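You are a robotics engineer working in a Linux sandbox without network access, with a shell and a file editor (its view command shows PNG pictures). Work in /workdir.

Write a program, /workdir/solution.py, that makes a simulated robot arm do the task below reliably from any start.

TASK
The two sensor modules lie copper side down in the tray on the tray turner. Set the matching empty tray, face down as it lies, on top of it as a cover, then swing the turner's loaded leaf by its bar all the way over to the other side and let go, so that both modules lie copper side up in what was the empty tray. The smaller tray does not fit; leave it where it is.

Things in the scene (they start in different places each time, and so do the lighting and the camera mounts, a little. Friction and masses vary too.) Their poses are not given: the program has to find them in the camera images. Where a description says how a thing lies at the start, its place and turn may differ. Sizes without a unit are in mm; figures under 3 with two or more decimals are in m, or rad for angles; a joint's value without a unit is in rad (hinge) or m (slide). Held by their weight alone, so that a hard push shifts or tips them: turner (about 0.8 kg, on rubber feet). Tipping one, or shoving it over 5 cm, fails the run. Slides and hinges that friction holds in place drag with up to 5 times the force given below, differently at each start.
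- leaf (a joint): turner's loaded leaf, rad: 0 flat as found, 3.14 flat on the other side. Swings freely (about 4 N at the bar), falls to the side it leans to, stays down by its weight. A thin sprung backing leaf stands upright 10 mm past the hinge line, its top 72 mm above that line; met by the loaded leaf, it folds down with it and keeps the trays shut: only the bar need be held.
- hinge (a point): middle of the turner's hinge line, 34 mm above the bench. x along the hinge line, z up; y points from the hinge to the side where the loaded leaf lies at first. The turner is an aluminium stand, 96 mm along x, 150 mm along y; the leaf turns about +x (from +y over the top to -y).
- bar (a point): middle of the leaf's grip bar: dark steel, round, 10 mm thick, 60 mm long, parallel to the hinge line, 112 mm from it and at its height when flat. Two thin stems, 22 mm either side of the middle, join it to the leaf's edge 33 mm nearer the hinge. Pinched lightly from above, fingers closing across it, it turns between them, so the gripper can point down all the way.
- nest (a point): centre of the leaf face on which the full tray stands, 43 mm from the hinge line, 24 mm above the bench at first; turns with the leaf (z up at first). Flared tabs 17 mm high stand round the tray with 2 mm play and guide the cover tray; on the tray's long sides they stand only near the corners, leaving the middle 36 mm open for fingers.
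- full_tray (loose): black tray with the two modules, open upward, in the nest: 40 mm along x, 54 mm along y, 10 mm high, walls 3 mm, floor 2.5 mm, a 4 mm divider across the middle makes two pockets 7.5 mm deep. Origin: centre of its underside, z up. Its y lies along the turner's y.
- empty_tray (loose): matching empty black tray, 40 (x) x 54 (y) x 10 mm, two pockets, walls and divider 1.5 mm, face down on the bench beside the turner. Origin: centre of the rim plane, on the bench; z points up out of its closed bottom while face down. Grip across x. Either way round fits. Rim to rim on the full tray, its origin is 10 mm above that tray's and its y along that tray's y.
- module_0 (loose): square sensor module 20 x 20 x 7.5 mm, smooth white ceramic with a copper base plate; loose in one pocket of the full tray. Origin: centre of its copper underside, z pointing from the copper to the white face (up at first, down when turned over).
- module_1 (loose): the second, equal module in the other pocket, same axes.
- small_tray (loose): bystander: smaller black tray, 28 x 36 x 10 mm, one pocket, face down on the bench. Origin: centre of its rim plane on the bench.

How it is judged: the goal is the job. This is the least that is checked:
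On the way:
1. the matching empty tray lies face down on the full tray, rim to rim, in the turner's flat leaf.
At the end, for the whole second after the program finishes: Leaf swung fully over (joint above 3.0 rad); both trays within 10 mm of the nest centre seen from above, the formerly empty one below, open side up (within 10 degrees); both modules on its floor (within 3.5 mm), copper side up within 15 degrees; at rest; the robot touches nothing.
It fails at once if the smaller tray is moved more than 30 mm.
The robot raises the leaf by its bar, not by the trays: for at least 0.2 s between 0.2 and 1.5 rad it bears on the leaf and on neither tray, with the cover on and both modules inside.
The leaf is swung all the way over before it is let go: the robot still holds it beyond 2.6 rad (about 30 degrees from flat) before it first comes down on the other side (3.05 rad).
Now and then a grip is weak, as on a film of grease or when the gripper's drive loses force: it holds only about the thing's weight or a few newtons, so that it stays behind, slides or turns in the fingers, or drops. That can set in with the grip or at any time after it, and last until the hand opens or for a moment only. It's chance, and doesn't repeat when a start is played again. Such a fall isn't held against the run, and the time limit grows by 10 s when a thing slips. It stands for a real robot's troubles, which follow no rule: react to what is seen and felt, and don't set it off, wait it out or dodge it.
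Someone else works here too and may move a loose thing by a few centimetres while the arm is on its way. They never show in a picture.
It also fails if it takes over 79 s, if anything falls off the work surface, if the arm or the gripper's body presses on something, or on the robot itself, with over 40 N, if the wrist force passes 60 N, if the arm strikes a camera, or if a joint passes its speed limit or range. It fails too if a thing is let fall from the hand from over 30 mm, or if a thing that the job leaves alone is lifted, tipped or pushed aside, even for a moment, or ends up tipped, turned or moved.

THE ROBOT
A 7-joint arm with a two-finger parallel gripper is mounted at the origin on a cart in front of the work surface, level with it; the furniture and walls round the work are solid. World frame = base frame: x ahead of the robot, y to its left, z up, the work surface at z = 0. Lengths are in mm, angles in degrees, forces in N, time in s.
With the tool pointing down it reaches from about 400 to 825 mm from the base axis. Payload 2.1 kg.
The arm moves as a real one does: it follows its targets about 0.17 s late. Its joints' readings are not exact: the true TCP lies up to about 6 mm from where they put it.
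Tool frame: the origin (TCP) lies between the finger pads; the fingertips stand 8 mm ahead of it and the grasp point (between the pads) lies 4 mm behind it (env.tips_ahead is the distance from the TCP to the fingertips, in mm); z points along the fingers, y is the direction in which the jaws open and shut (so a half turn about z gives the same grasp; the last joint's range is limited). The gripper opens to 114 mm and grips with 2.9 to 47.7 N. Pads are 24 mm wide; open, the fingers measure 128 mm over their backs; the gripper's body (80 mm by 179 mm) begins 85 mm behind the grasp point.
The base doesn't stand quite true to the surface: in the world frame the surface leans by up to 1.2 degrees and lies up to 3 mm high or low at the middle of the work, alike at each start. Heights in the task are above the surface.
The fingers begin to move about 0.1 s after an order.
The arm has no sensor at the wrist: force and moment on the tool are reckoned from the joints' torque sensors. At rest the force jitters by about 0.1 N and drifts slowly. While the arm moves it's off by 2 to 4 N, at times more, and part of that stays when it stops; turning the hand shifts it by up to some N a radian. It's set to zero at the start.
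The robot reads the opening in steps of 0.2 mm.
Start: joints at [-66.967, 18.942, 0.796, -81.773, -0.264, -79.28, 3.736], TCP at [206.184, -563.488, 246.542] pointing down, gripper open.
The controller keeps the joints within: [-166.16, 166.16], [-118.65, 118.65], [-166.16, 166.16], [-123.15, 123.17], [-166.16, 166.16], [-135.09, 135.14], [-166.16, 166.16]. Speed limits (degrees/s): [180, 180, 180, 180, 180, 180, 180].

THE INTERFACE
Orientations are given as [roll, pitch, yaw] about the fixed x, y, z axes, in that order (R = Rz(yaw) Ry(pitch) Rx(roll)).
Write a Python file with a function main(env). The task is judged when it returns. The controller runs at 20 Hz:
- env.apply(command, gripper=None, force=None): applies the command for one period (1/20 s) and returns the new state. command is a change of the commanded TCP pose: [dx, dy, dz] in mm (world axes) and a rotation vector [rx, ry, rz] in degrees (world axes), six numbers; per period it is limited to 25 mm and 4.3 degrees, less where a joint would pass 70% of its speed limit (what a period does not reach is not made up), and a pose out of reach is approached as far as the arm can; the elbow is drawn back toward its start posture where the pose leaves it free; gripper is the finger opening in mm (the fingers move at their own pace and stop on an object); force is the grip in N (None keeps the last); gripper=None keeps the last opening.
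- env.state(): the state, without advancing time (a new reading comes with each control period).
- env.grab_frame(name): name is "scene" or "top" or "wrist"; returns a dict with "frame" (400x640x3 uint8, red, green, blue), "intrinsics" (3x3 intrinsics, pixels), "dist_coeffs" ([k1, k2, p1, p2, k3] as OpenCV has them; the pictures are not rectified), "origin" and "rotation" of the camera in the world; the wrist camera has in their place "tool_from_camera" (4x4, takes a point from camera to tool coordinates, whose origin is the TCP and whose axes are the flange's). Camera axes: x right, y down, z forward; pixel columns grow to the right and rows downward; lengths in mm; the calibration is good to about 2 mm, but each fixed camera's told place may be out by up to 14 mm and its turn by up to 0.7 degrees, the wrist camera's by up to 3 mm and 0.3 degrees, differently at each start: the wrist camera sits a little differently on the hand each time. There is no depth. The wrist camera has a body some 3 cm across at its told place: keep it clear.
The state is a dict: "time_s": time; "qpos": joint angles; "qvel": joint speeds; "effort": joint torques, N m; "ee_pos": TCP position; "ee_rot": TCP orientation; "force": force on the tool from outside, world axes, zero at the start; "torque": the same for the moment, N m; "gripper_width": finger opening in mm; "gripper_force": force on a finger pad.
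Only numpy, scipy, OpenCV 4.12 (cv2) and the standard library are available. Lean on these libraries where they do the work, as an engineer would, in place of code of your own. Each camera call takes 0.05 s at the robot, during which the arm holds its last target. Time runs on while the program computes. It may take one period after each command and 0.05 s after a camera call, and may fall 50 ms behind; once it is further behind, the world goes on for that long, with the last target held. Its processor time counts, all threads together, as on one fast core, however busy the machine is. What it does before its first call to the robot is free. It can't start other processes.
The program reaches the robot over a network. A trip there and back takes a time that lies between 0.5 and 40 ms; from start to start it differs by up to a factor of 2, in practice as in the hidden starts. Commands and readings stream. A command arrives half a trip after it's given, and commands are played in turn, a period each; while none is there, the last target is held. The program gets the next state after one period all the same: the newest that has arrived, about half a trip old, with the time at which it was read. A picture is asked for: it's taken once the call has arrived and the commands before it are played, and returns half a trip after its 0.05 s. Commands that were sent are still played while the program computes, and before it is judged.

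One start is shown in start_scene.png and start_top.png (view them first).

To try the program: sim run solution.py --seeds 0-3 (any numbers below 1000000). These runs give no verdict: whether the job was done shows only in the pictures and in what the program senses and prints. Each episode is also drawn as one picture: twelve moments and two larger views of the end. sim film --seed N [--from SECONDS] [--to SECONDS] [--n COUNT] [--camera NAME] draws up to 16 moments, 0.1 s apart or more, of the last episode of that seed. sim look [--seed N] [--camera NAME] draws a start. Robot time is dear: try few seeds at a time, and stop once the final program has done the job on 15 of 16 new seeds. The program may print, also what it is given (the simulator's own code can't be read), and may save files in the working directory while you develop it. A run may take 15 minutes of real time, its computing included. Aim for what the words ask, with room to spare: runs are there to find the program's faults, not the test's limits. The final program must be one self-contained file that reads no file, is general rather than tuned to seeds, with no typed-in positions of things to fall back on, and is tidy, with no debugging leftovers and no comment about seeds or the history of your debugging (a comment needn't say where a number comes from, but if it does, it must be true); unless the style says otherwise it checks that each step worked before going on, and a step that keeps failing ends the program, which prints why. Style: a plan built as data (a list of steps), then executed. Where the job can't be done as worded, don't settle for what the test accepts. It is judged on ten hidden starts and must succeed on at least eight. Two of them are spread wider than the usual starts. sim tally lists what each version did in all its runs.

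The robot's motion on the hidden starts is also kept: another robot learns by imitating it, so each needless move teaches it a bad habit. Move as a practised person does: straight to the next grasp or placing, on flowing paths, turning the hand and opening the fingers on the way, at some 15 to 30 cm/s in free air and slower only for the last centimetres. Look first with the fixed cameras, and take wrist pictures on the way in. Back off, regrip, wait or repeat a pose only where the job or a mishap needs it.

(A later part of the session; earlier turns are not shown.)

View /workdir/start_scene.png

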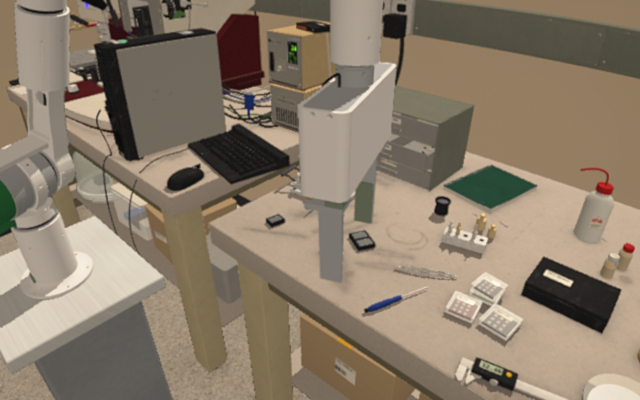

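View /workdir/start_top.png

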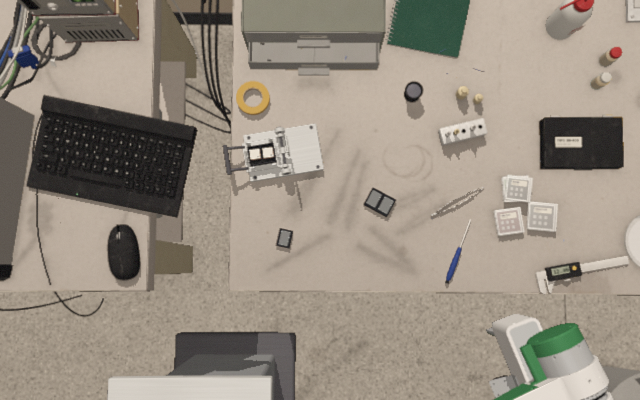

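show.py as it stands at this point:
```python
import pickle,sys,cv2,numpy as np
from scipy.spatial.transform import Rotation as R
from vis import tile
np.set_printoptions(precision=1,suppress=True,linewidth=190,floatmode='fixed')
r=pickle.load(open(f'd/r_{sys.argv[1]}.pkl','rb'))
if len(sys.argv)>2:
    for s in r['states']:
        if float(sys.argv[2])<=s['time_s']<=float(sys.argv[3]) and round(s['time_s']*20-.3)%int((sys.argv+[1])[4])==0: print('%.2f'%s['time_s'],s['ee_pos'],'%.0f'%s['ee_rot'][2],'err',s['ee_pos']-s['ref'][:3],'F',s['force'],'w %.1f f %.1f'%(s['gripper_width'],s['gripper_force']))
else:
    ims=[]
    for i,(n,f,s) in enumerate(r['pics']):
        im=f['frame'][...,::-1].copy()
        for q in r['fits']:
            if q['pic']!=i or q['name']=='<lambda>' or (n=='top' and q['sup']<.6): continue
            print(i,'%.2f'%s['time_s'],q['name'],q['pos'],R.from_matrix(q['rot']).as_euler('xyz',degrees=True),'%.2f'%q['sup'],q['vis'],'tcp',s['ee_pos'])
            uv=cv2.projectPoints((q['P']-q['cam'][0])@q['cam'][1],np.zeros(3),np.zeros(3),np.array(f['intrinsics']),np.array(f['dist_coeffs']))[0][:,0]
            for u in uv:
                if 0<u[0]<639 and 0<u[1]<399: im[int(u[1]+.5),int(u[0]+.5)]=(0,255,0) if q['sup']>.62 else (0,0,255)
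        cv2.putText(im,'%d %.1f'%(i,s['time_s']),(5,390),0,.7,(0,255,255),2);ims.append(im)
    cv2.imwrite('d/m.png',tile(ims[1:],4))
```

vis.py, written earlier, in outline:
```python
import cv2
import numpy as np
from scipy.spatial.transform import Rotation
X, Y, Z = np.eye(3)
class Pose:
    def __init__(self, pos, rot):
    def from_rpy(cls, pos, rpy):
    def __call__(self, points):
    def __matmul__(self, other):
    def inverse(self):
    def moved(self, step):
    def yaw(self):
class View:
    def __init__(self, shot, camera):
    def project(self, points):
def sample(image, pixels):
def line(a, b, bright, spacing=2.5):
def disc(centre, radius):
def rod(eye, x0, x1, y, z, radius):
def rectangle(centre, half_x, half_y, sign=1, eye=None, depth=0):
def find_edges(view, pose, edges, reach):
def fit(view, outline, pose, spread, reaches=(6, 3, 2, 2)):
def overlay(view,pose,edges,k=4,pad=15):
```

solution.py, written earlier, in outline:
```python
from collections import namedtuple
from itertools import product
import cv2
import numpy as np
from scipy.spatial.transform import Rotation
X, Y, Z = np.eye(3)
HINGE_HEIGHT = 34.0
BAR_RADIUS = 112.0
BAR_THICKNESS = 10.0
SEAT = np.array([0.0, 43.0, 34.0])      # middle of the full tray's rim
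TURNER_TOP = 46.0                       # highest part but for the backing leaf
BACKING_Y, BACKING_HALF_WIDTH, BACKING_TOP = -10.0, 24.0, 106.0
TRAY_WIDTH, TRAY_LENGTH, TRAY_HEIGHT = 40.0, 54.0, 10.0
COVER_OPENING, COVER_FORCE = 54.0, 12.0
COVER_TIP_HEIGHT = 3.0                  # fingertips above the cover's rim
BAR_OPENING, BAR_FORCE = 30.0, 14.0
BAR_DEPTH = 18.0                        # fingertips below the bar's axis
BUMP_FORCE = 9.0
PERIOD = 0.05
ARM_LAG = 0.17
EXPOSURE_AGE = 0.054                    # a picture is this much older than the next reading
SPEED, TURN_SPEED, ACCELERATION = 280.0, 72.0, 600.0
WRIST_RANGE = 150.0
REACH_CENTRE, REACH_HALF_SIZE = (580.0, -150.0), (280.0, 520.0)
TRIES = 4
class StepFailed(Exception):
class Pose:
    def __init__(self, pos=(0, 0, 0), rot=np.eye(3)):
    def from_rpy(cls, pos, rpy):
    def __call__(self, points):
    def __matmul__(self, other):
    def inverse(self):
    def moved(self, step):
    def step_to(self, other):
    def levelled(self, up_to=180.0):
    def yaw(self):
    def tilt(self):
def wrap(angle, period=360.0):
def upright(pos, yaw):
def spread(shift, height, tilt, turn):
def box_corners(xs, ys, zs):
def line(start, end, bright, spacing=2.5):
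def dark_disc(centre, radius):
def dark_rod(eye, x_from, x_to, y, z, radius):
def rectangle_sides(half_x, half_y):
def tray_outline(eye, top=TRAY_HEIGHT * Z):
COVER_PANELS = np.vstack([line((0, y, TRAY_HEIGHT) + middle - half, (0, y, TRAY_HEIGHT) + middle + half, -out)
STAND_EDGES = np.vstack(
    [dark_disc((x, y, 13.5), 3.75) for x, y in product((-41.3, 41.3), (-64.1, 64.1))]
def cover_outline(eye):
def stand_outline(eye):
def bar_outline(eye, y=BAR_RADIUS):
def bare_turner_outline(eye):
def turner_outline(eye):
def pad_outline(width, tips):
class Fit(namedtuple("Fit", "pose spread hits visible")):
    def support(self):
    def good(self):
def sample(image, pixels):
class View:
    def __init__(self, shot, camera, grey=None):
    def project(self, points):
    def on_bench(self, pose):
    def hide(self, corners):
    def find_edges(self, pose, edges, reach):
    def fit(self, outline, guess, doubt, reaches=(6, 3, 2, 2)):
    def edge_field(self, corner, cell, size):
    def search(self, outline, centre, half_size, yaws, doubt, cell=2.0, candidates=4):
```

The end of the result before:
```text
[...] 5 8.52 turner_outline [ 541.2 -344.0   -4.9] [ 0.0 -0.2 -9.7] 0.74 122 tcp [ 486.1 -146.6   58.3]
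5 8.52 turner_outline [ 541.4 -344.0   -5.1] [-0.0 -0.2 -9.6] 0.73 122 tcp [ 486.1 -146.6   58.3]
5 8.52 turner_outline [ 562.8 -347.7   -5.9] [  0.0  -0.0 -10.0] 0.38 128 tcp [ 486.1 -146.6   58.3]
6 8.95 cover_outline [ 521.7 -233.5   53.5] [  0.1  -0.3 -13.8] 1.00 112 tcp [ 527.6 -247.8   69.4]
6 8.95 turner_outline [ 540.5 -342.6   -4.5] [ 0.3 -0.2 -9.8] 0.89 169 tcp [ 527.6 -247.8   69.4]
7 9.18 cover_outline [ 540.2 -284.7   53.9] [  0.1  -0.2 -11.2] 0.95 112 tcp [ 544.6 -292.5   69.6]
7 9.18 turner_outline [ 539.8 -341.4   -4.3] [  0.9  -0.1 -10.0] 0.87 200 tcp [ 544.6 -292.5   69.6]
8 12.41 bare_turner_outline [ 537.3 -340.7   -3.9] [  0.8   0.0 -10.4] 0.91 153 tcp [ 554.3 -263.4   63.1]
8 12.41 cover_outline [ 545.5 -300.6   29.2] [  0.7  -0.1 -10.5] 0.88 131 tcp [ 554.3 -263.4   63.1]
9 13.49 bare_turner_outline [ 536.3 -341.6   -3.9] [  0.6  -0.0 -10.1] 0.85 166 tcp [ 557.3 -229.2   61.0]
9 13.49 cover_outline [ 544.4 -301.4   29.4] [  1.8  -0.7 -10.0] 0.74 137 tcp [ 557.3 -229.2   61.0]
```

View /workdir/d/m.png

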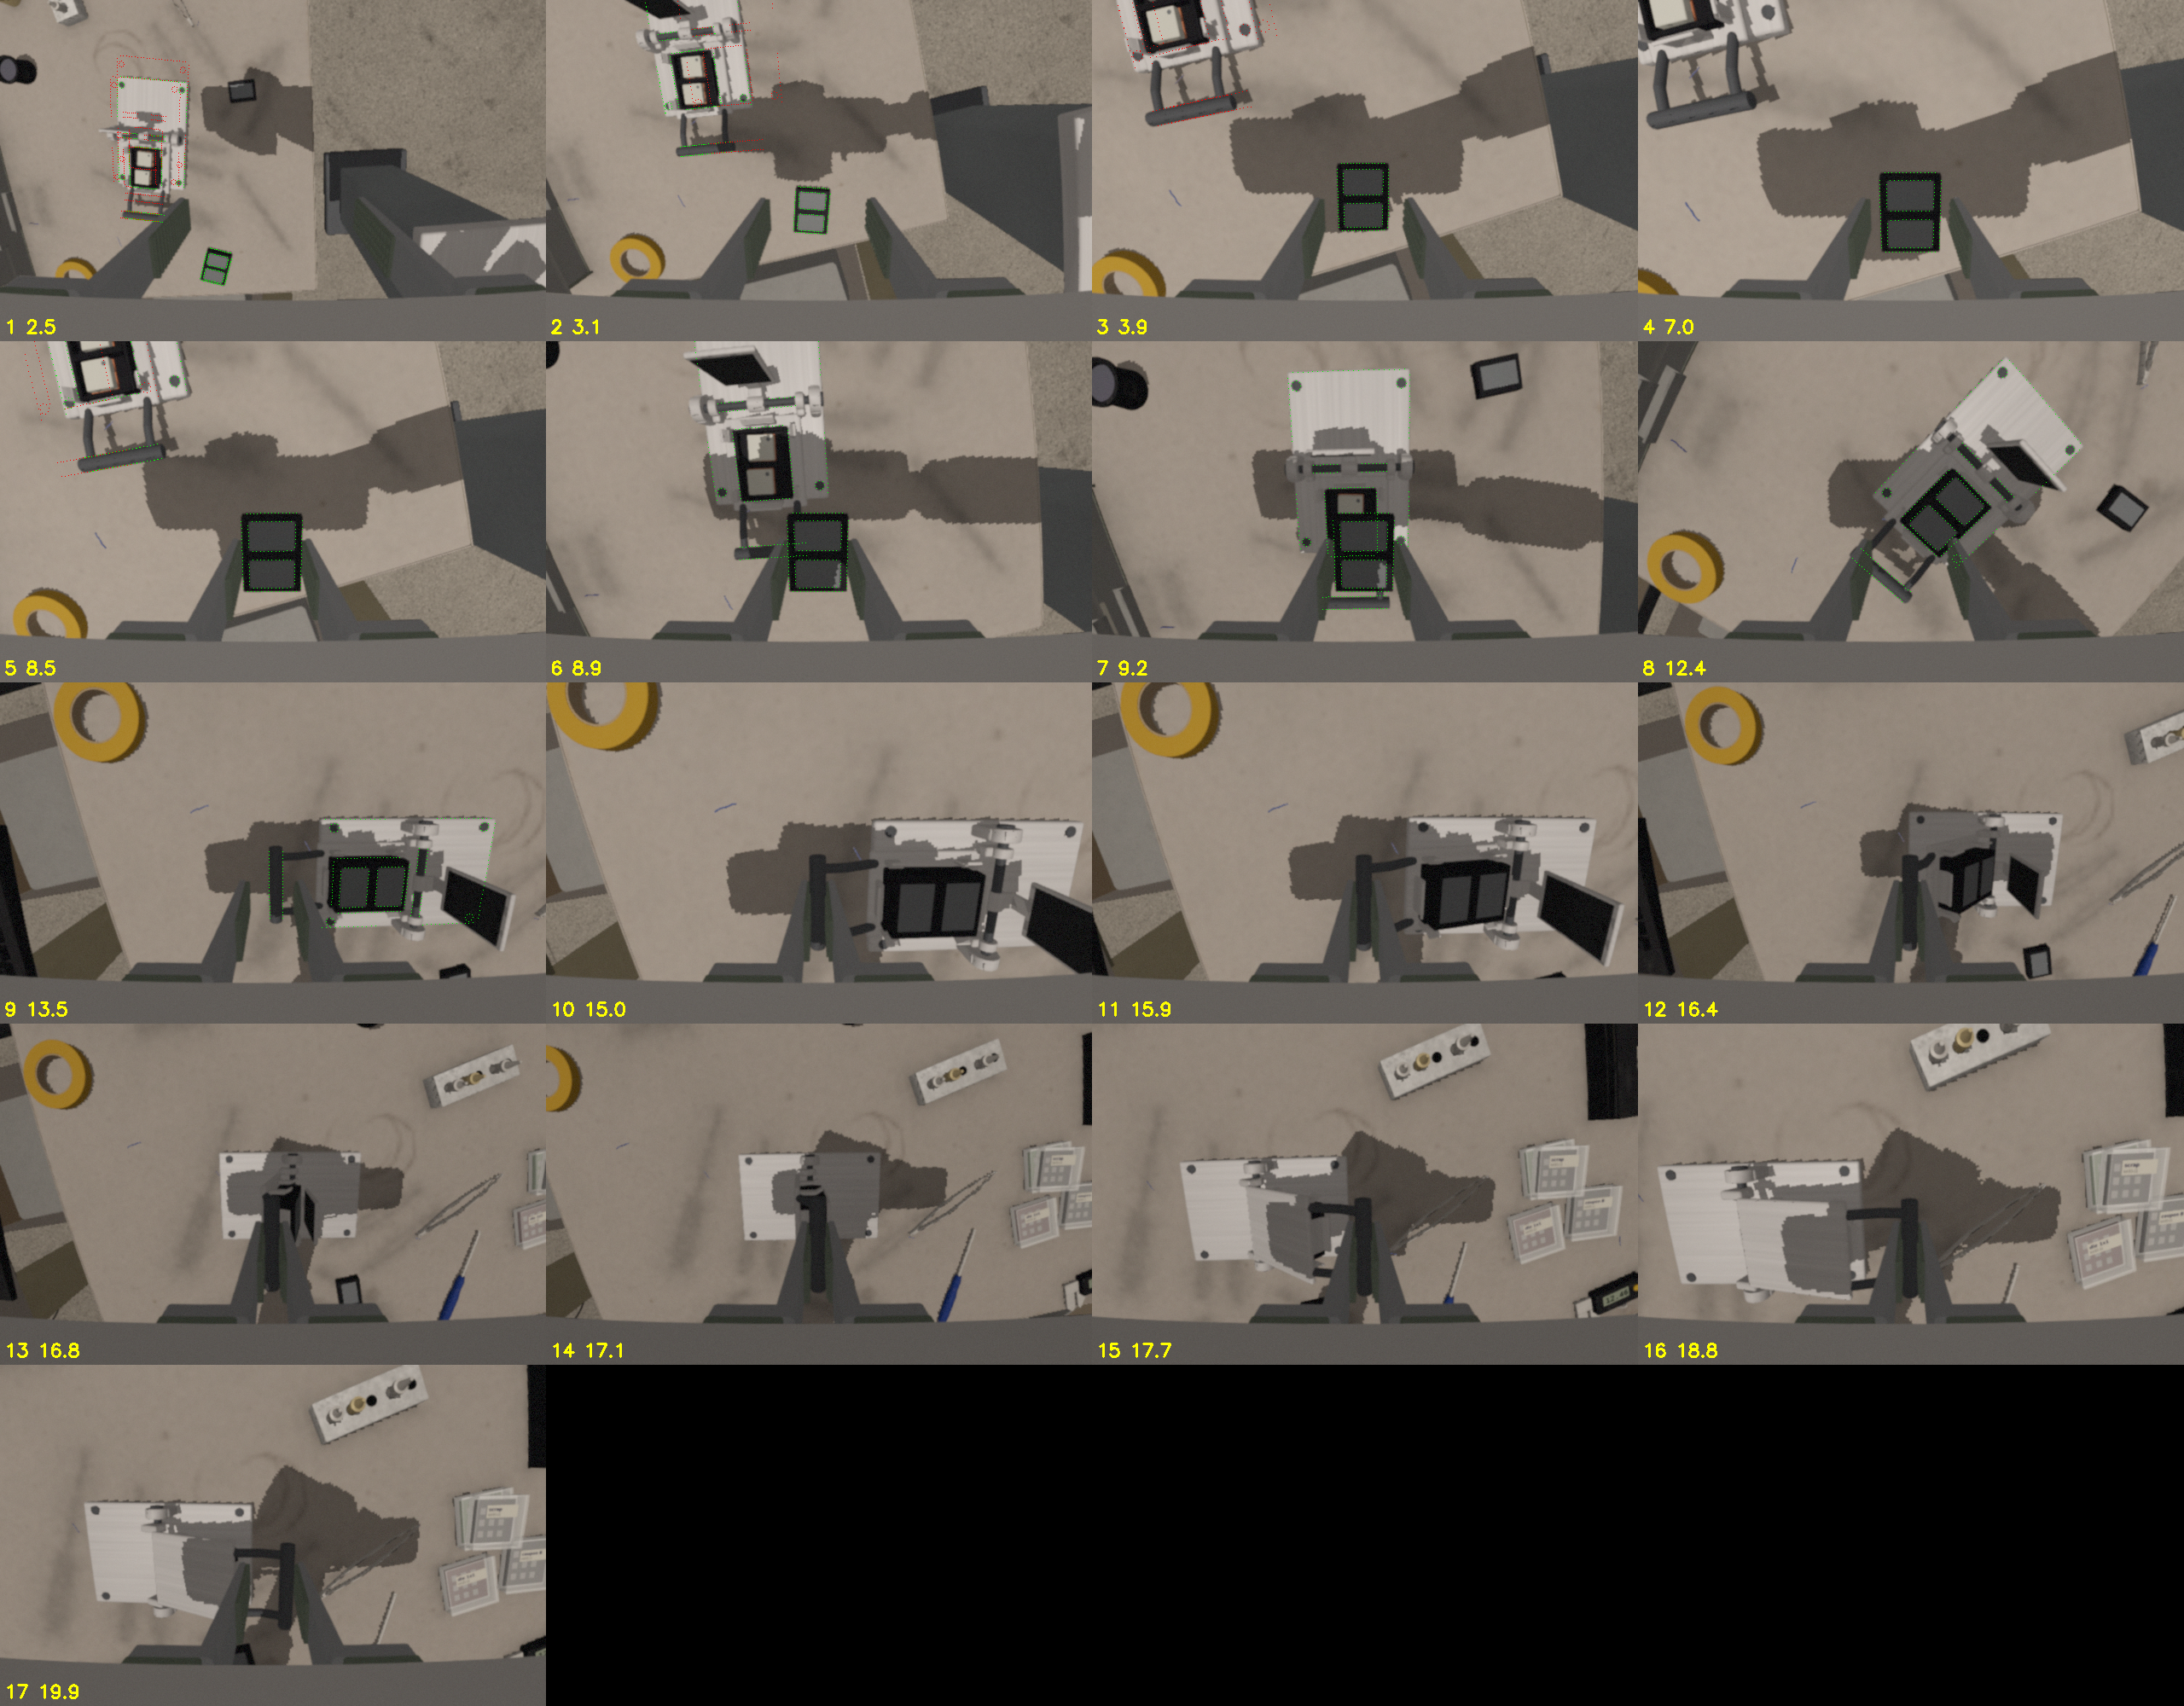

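```bash
cd /workdir; python3 show.py 150498 7.3 21 2; cat > t6.py <<'E'
from solution import *
import pickle
r=pickle.load(open('d/r_150498.pkl','rb'));ims=[]
log,pics=pickle.load(open('d/ex1.pkl','rb'))
for f,s in [r['pics'][4][1:],r['pics'][6][1:],r['pics'][10][1:],r['pics'][15][1:],r['pics'][16][1:],pics[11][2:4]]:
    T=np.array(f['tool_from_camera']);v=View(f,Pose(r['pad']).inverse()@Pose(T[:3,3],T[:3,:3]));k=6;lo=np.array([260,195])
    im=cv2.resize((255*(f['frame'][195:335,260:380,::-1]/255)**.55).astype('u1'),None,fx=k,fy=k,interpolation=cv2.INTER_CUBIC)
    w=s['gripper_width']/2
    for P,c in((box_corners((-12,12),(w,w+7,-w,-w-7),[8]),(0,0,255)),(box_corners((-12,12),(w,w+7,-w,-w-7),[13.7]),(255,0,0)),(box_corners((-30,30),[0],(-15,-10,-5,0)),(0,255,255))):
        for u in v.project(P)[0]: cv2.circle(im,tuple(((u-lo+.5)*k).astype(int).tolist()),2,c,-1)
    ims.append(im)
from vis import tile
cv2.imwrite('d/m.png',tile(ims,3))
E
python3 t6.py
```

View /workdir/d/m.png

```text
7.33 [ 475.4 -127.9    9.7] -110 err [ 0.1  0.0 -1.2] F [ 4.5 -2.2  0.3] w 54.1 f 0.5
7.43 [ 475.2 -128.0   10.1] -110 err [-0.0 -0.0 -2.2] F [ 5.4 -3.0 -0.8] w 54.1 f 0.0
7.53 [ 475.0 -127.9   10.5] -110 err [-0.3  0.0 -2.6] F [ 5.9 -2.6 -0.9] w 54.1 f 0.0
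7.63 [ 474.9 -127.9   10.8] -110 err [-0.4  0.0 -2.3] F [ 6.0 -2.4 -1.0] w 54.1 f 0.0
7.73 [ 474.9 -127.9   11.1] -110 err [-0.4  0.0 -2.0] F [ 6.1 -2.0 -1.3] w 48.6 f 0.0
7.83 [ 475.0 -127.9   11.6] -110 err [-0.2  0.0 -1.5] F [ 6.0 -2.2 -1.3] w 39.8 f 12.0
7.93 [ 475.1 -127.9   11.9] -110 err [-0.2  0.0 -1.2] F [ 6.5 -2.1 -1.8] w 39.8 f 12.0
8.03 [ 475.1 -127.9   12.3] -110 err [-0.1  0.0 -0.8] F [ 6.0 -2.4 -1.6] w 39.8 f 12.0
8.13 [ 474.8 -127.8   14.7] -110 err [-0.4  0.1  0.6] F [ 5.7 -2.4 -2.1] w 39.8 f 12.0
8.23 [ 474.9 -128.0   22.6] -110 err [-0.3 -0.0  0.5] F [ 4.1 -3.4 -1.1] w 39.8 f 12.0
8.33 [ 476.3 -129.4   34.9] -109 err [ 0.7 -0.5 -1.3] F [ 4.6 -3.5 -0.4] w 39.8 f 12.0
8.43 [ 480.0 -135.0   48.4] -109 err [ 1.8  0.0 -2.4] F [ 4.2 -2.3 -1.0] w 39.8 f 12.0
8.62 [ 494.9 -166.2   65.8] -107 err [ 3.3  0.9 -0.2] F [ 4.4 -3.1 -0.8] w 39.8 f 12.0
8.72 [ 502.7 -185.7   67.9] -106 err [0.9 6.2 1.7] F [ 5.2 -1.8 -0.7] w 39.8 f 12.0
8.82 [ 512.6 -212.5   68.9] -105 err [0.2 4.7 2.8] F [ 3.1 -0.4 -1.2] w 39.8 f 12.0
9.00 [ 534.6 -262.2   69.4] -102 err [2.7 1.4 3.0] F [ 5.9 -2.9 -0.9] w 39.8 f 12.0
9.10 [ 537.2 -280.3   69.7] -102 err [-3.3  3.8  3.1] F [ 2.5 -0.7 -1.5] w 39.8 f 12.0
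9.23 [ 546.1 -297.3   69.8] -100 err [-0.6  1.4  2.9] F [ 3.0 -1.7 -0.4] w 39.8 f 12.0
9.33 [ 547.1 -300.2   68.8] -100 err [-0.4  0.5  1.5] F [ 4.0 -0.8 -0.1] w 39.8 f 12.0
9.43 [ 547.6 -300.2   68.1] -100 err [0.3 0.2 0.6] F [ 3.5 -1.3 -0.6] w 39.8 f 12.0
9.53 [ 547.9 -298.9   67.5] -100 err [0.9 1.1 0.0] F [ 4.4 -2.1 -1.0] w 39.8 f 12.0
9.63 [ 547.8 -297.4   66.9] -100 err [ 1.0  2.2 -0.1] F [ 3.5 -2.1 -0.6] w 39.8 f 12.0
9.73 [ 547.1 -298.0   65.9] -100 err [0.4 1.6 0.3] F [ 3.7 -2.6 -0.7] w 39.8 f 12.0
9.83 [ 548.5 -299.5   64.6] -100 err [1.8 0.1 1.0] F [ 4.1 -2.2  0.4] w 39.8 f 12.0
9.93 [ 548.2 -299.9   62.0] -100 err [ 1.4 -0.4  0.7] F [ 3.3 -2.4  1.1] w 39.8 f 12.0
10.03 [ 547.0 -299.6   59.1] -100 err [ 0.2 -0.0  0.3] F [ 2.9 -1.7 -0.4] w 39.8 f 12.0
10.13 [ 546.8 -299.6   56.3] -100 err [ 0.1 -0.1 -0.0] F [ 4.8 -1.0  0.4] w 39.8 f 12.0
10.23 [ 546.8 -299.6   53.8] -100 err [ 0.0 -0.1 -0.2] F [ 4.2 -2.1 -0.1] w 39.8 f 12.0
10.33 [ 546.7 -299.7   51.3] -100 err [-0.0 -0.1 -0.2] F [ 4.3 -2.0  0.2] w 39.8 f 12.0
10.43 [ 546.7 -299.6   49.1] -100 err [-0.0 -0.0 -0.2] F [ 4.1 -1.8 -0.2] w 39.8 f 12.0
10.53 [ 546.7 -299.6   47.5] -100 err [-0.0 -0.0 -0.2] F [ 3.6 -1.3 -0.3] w 39.8 f 12.0
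10.63 [ 546.8 -299.6   46.4] -100 err [-0.0 -0.0 -0.3] F [ 4.0 -1.6  0.4] w 39.8 f 12.0
10.73 [ 546.8 -299.6   45.8] -100 err [ 0.0 -0.0 -0.4] F [ 3.9 -1.6  0.3] w 39.8 f 12.0
10.83 [ 546.8 -299.6   45.6] -100 err [ 0.1 -0.0 -0.5] F [ 3.8 -1.5  0.8] w 39.8 f 12.0
10.93 [ 546.8 -299.6   45.5] -100 err [ 0.1 -0.0 -0.6] F [ 3.9 -1.5  0.6] w 39.8 f 12.0
11.03 [ 546.9 -299.6   45.6] -100 err [ 0.1 -0.1 -0.5] F [ 3.8 -1.5  0.8] w 45.3 f 0.0
11.13 [ 546.9 -299.6   45.5] -100 err [ 0.1 -0.1 -0.6] F [ 3.8 -1.8  0.6] w 51.2 f 0.0
11.23 [ 546.8 -299.6   45.5] -100 err [-0.0 -0.0 -0.6] F [ 3.7 -1.6  0.4] w 51.8 f 0.0
11.33 [ 545.3 -298.8   46.7] -100 err [-1.4  0.8 -3.9] F [ 3.2 -2.0 -1.4] w 52.0 f 0.0
11.43 [ 544.0 -298.1   52.5] -100 err [-2.8  1.4 -5.5] F [ 4.1 -1.3 -1.9] w 52.0 f 0.0
11.53 [ 545.9 -298.4   57.6] -99 err [-1.0  0.5 -4.1] F [ 3.5 -1.2 -0.3] w 52.0 f 0.0
11.63 [ 546.9 -297.3   60.1] -97 err [-0.2  0.2 -1.6] F [ 2.6 -1.8 -0.5] w 52.0 f 0.0
11.73 [ 548.7 -295.8   62.2] -95 err [ 1.1 -0.5  0.4] F [ 3.6 -2.2 -1.0] w 52.0 f 0.0
11.83 [ 551.1 -293.5   63.7] -91 err [ 3.0 -1.6  2.0] F [ 2.4 -1.5 -1.5] w 52.0 f 0.0
11.93 [ 552.1 -289.5   64.0] -85 err [ 3.2 -1.8  2.2] F [ 2.8 -0.8 -0.5] w 52.0 f 0.0
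12.03 [ 552.5 -284.5   63.9] -79 err [ 2.7 -1.8  2.1] F [ 1.0 -0.9 -1.3] w 52.0 f 0.0
12.13 [ 552.7 -278.9   63.7] -72 err [ 1.9 -1.6  1.9] F [-0.3 -0.5 -0.8] w 52.0 f 0.0
12.23 [ 553.0 -273.3   63.5] -65 err [ 1.2 -1.3  1.7] F [-1.4 -0.1  0.3] w 52.0 f 0.0
12.33 [ 553.7 -267.7   63.3] -58 err [ 1.0 -1.2  1.5] F [-2.4  0.1  0.7] w 52.0 f 0.0
12.51 [ 555.2 -258.9   63.1] -47 err [ 0.8 -1.9  1.3] F [-3.0  0.1 -0.4] w 52.0 f 0.0
12.61 [ 555.6 -254.9   62.9] -41 err [ 0.2 -3.4  1.2] F [-4.6 -0.8 -0.6] w 46.5 f 0.0
12.71 [ 556.5 -249.2   62.8] -34 err [ 0.2 -2.9  1.1] F [-5.4 -1.0 -0.1] w 34.5 f 0.0
12.81 [ 557.4 -242.9   62.7] -26 err [ 0.4 -1.4  0.9] F [-6.6 -0.9 -0.5] w 30.6 f 0.0
12.91 [ 557.9 -238.0   62.7] -20 err [ 0.6 -0.4  0.8] F [-8.0 -2.7 -0.4] w 30.0 f 0.0
13.01 [ 558.1 -234.6   62.6] -16 err [ 0.6 -0.0  0.7] F [-7.2 -2.5  0.0] w 30.0 f 0.0
13.11 [ 557.5 -233.5   62.6] -13 err [ 0.0 -0.9  0.6] F [-8.2 -2.5 -0.4] w 30.0 f 0.0
13.21 [ 557.4 -232.2   62.4] -12 err [-0.0 -0.7  0.4] F [-8.5 -3.6 -0.5] w 30.0 f 0.0
13.31 [ 557.2 -230.5   61.8] -11 err [-0.2  0.6 -0.3] F [-9.4 -4.2 -0.8] w 30.0 f 0.0
13.41 [ 557.4 -229.1   61.3] -11 err [ 0.0  2.0 -0.0] F [-10.2  -3.2  -0.2] w 30.0 f 0.0
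13.59 [ 557.0 -229.3   59.6] -11 err [-0.4  1.8  1.7] F [-9.3 -3.0 -0.0] w 30.0 f 0.0
13.69 [ 556.7 -229.4   58.1] -11 err [-0.7  1.7  0.4] F [-8.8 -2.9  0.3] w 30.0 f 0.0
13.79 [ 556.3 -229.8   55.4] -10 err [-0.6  1.4 -1.0] F [-8.6 -2.5  0.4] w 30.0 f 0.0
13.89 [ 555.6 -230.3   50.4] -10 err [-0.5  1.2 -1.4] F [-9.0 -1.1  0.9] w 30.0 f 0.0
13.99 [ 555.1 -230.6   43.7] -10 err [-0.7  1.1 -0.9] F [-9.5 -1.7  1.1] w 30.0 f 0.0
14.09 [ 555.0 -230.7   36.4] -10 err [-0.8  1.0 -0.7] F [-9.5 -2.5  0.3] w 30.0 f 0.0
14.19 [ 554.9 -230.8   29.4] -10 err [-0.9  0.9 -0.3] F [-8.7 -3.1  0.6] w 30.0 f 0.0
14.29 [ 554.9 -230.8   24.1] -10 err [-0.9  0.9  0.2] F [-9.1 -2.3 -0.1] w 30.0 f 0.0
14.39 [ 555.0 -231.0   21.5] -10 err [-0.8  0.7 -0.1] F [-9.0 -3.0  0.2] w 30.0 f 0.0
14.49 [ 554.7 -230.9   20.2] -10 err [-1.1  0.8 -1.2] F [-8.5 -3.2  0.3] w 30.0 f 0.0
14.59 [ 554.0 -230.8   19.4] -10 err [-1.8  0.9 -1.9] F [-8.9 -3.2 -0.3] w 29.0 f 0.0
14.69 [ 553.6 -230.7   19.0] -10 err [-2.2  1.0 -2.4] F [-8.6 -2.8 -0.6] w 18.6 f 0.0
14.79 [ 553.8 -231.7   19.3] -10 err [-2.0  0.0 -2.1] F [-8.5 -3.3 -0.9] w 8.8 f 13.8
14.89 [ 553.8 -231.7   19.3] -10 err [-2.0  0.0 -2.1] F [-9.0 -3.0 -0.9] w 8.8 f 13.8
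15.03 [ 553.8 -231.7   19.3] -10 err [-2.0  0.0 -2.1] F [-9.5 -2.7 -1.7] w 8.8 f 13.8
15.12 [ 553.8 -231.7   19.4] -10 err [-2.0  0.0 -2.1] F [-10.0  -2.5  -2.7] w 8.8 f 13.9
15.22 [ 554.0 -231.7   19.7] -10 err [-1.8 -0.0 -2.3] F [-10.1  -2.6  -3.1] w 8.8 f 13.9
15.32 [ 554.2 -231.7   20.6] -10 err [-1.6  0.0 -2.7] F [-10.0  -2.9  -4.0] w 8.8 f 13.9
15.43 [ 554.2 -231.7   21.7] -10 err [-1.6  0.1 -3.9] F [-9.5 -3.3 -5.2] w 8.8 f 14.0
15.53 [ 554.2 -231.9   25.2] -10 err [-1.6  0.2 -4.1] F [-10.2  -3.9  -6.5] w 8.8 f 14.2
15.62 [ 554.4 -232.4   31.1] -10 err [-1.3  0.2 -3.4] F [-8.5 -2.7 -6.6] w 8.8 f 14.3
15.72 [ 554.6 -233.6   38.6] -11 err [-0.8  0.1 -2.7] F [-8.6 -2.4 -6.2] w 8.8 f 14.4
15.91 [ 554.6 -238.3   56.7] -10 err [-0.1 -0.2 -1.1] F [-10.6  -2.3  -6.6] w 8.8 f 14.4
16.01 [ 554.0 -241.6   65.4] -10 err [ 0.2  0.9 -3.1] F [-9.7 -3.3 -6.6] w 8.8 f 14.3
16.11 [ 553.1 -247.3   76.9] -10 err [ 0.4  1.4 -3.0] F [-10.0  -3.3  -7.3] w 8.8 f 14.3
16.21 [ 551.7 -255.2   88.4] -10 err [ 0.4  1.6 -3.0] F [-9.7 -2.7 -6.7] w 8.8 f 14.4
16.31 [ 550.0 -265.0   99.2] -10 err [ 0.6  2.0 -3.1] F [-10.2  -2.8  -7.7] w 8.8 f 14.4
16.43 [ 547.5 -280.0  111.4] -10 err [ 0.7  2.2 -2.8] F [-8.9 -2.5 -6.6] w 8.8 f 14.4
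16.53 [ 545.3 -292.1  118.9] -10 err [ 0.9  3.6 -3.0] F [ -9.0  -2.4 -10.1] w 8.8 f 14.7
16.63 [ 543.2 -306.2  126.2] -10 err [ 1.4  4.0 -1.2] F [-9.4 -0.2 -9.2] w 8.8 f 14.7
16.82 [ 538.1 -335.8  130.8] -10 err [ 1.3  2.4 -1.3] F [ -8.1  -1.6 -10.3] w 9.0 f 14.5
16.92 [ 534.4 -350.5  130.3] -10 err [ 0.3  3.1 -1.2] F [-8.4 -1.9 -9.6] w 9.0 f 14.5
17.02 [ 531.4 -367.0  130.0] -10 err [0.1 1.9 1.2] F [-12.0   1.1   3.1] w 9.0 f 14.6
17.20 [ 524.8 -403.1  124.3] -10 err [-1.9 -7.8  6.1] F [-11.1  -1.9   5.3] w 8.8 f 14.0
17.30 [ 521.9 -418.7  117.6] -10 err [ -2.5 -10.5   7.9] F [-10.3  -3.9   8.5] w 8.8 f 14.0
17.40 [ 519.6 -433.4  108.9] -11 err [ -2.8 -14.0   9.1] F [-11.6  -5.8   6.3] w 8.8 f 14.0
17.50 [ 517.5 -446.1   98.6] -11 err [ -3.3 -17.3   9.5] F [-10.3  -8.3   5.4] w 8.8 f 14.0
17.60 [ 515.9 -455.8   88.4] -11 err [ -3.6 -19.6  10.1] F [-10.4  -8.5   4.4] w 8.8 f 14.0
17.73 [ 513.9 -465.5   74.3] -11 err [ -4.4 -22.3   9.8] F [-9.8 -9.6  3.7] w 8.8 f 14.0
17.83 [ 513.0 -467.9   66.4] -11 err [ -4.7 -21.3  10.9] F [-11.3  -7.3   3.4] w 8.8 f 14.0
17.93 [ 512.7 -470.7   58.1] -11 err [ -4.6 -21.9  10.3] F [-10.0  -8.6   3.2] w 8.8 f 14.0
18.03 [ 512.6 -471.5   51.1] -11 err [ -4.3 -21.4   9.4] F [-9.3 -8.1  2.9] w 8.8 f 14.0
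18.13 [ 512.6 -472.1   45.9] -11 err [ -4.3 -21.2   8.8] F [-9.8 -7.4  1.4] w 8.8 f 14.0
18.23 [ 512.6 -472.3   42.2] -11 err [ -4.1 -20.9   8.3] F [-11.1  -8.7   1.0] w 8.8 f 14.0
18.33 [ 512.7 -472.4   39.8] -11 err [ -4.1 -20.8   7.9] F [-10.0  -9.2   0.5] w 8.8 f 14.0
18.43 [ 512.7 -472.4   38.5] -11 err [ -4.0 -20.6   7.6] F [-10.5  -9.0   1.5] w 8.8 f 14.0
18.53 [ 512.8 -472.4   38.0] -11 err [ -3.9 -20.6   7.4] F [-10.1  -8.8   1.9] w 8.8 f 14.0
18.63 [ 512.8 -472.4   37.8] -11 err [ -4.0 -20.7   7.2] F [-10.2  -8.8   1.2] w 8.8 f 14.0
18.81 [ 512.7 -472.5   37.7] -11 err [ -4.0 -20.7   7.1] F [-10.2  -8.4   1.5] w 8.8 f 14.0
18.91 [ 512.8 -472.1   37.5] -11 err [ -3.9 -20.4   6.9] F [-9.2 -7.8  0.1] w 9.8 f 2.1
19.01 [ 513.6 -467.3   35.3] -11 err [ -3.2 -15.6   4.7] F [-9.2 -5.9 -1.5] w 20.2 f 1.3
19.11 [ 514.1 -463.4   33.2] -11 err [ -2.6 -11.6   2.6] F [-7.6 -7.4 -0.6] w 28.8 f 2.1
19.21 [ 513.5 -460.6   32.2] -11 err [-3.2 -8.8  1.6] F [-9.2 -7.2 -0.9] w 30.0 f 2.4
19.31 [ 513.8 -456.5   31.7] -11 err [-2.9 -4.7  0.1] F [-10.5  -7.8  -1.7] w 30.0 f 2.4
19.41 [ 513.4 -451.0   34.5] -11 err [-3.3  0.8 -5.2] F [-9.1 -6.5 -3.8] w 30.0 f 1.8
19.51 [ 514.3 -447.4   45.5] -10 err [-2.4  4.3 -8.0] F [-9.9 -4.3 -3.3] w 30.0 f 0.9
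19.61 [ 518.9 -446.0   60.4] -10 err [ 2.2  5.7 -7.3] F [-9.2 -3.6 -2.4] w 30.0 f 0.9
19.71 [ 522.6 -444.0   71.6] -10 err [ 5.8  7.8 -6.5] F [-9.8 -4.0 -0.1] w 30.0 f 0.0
19.81 [ 522.9 -444.9   76.7] -10 err [ 6.2  6.8 -3.9] F [-9.0 -4.2 -2.2] w 30.0 f 0.6
```

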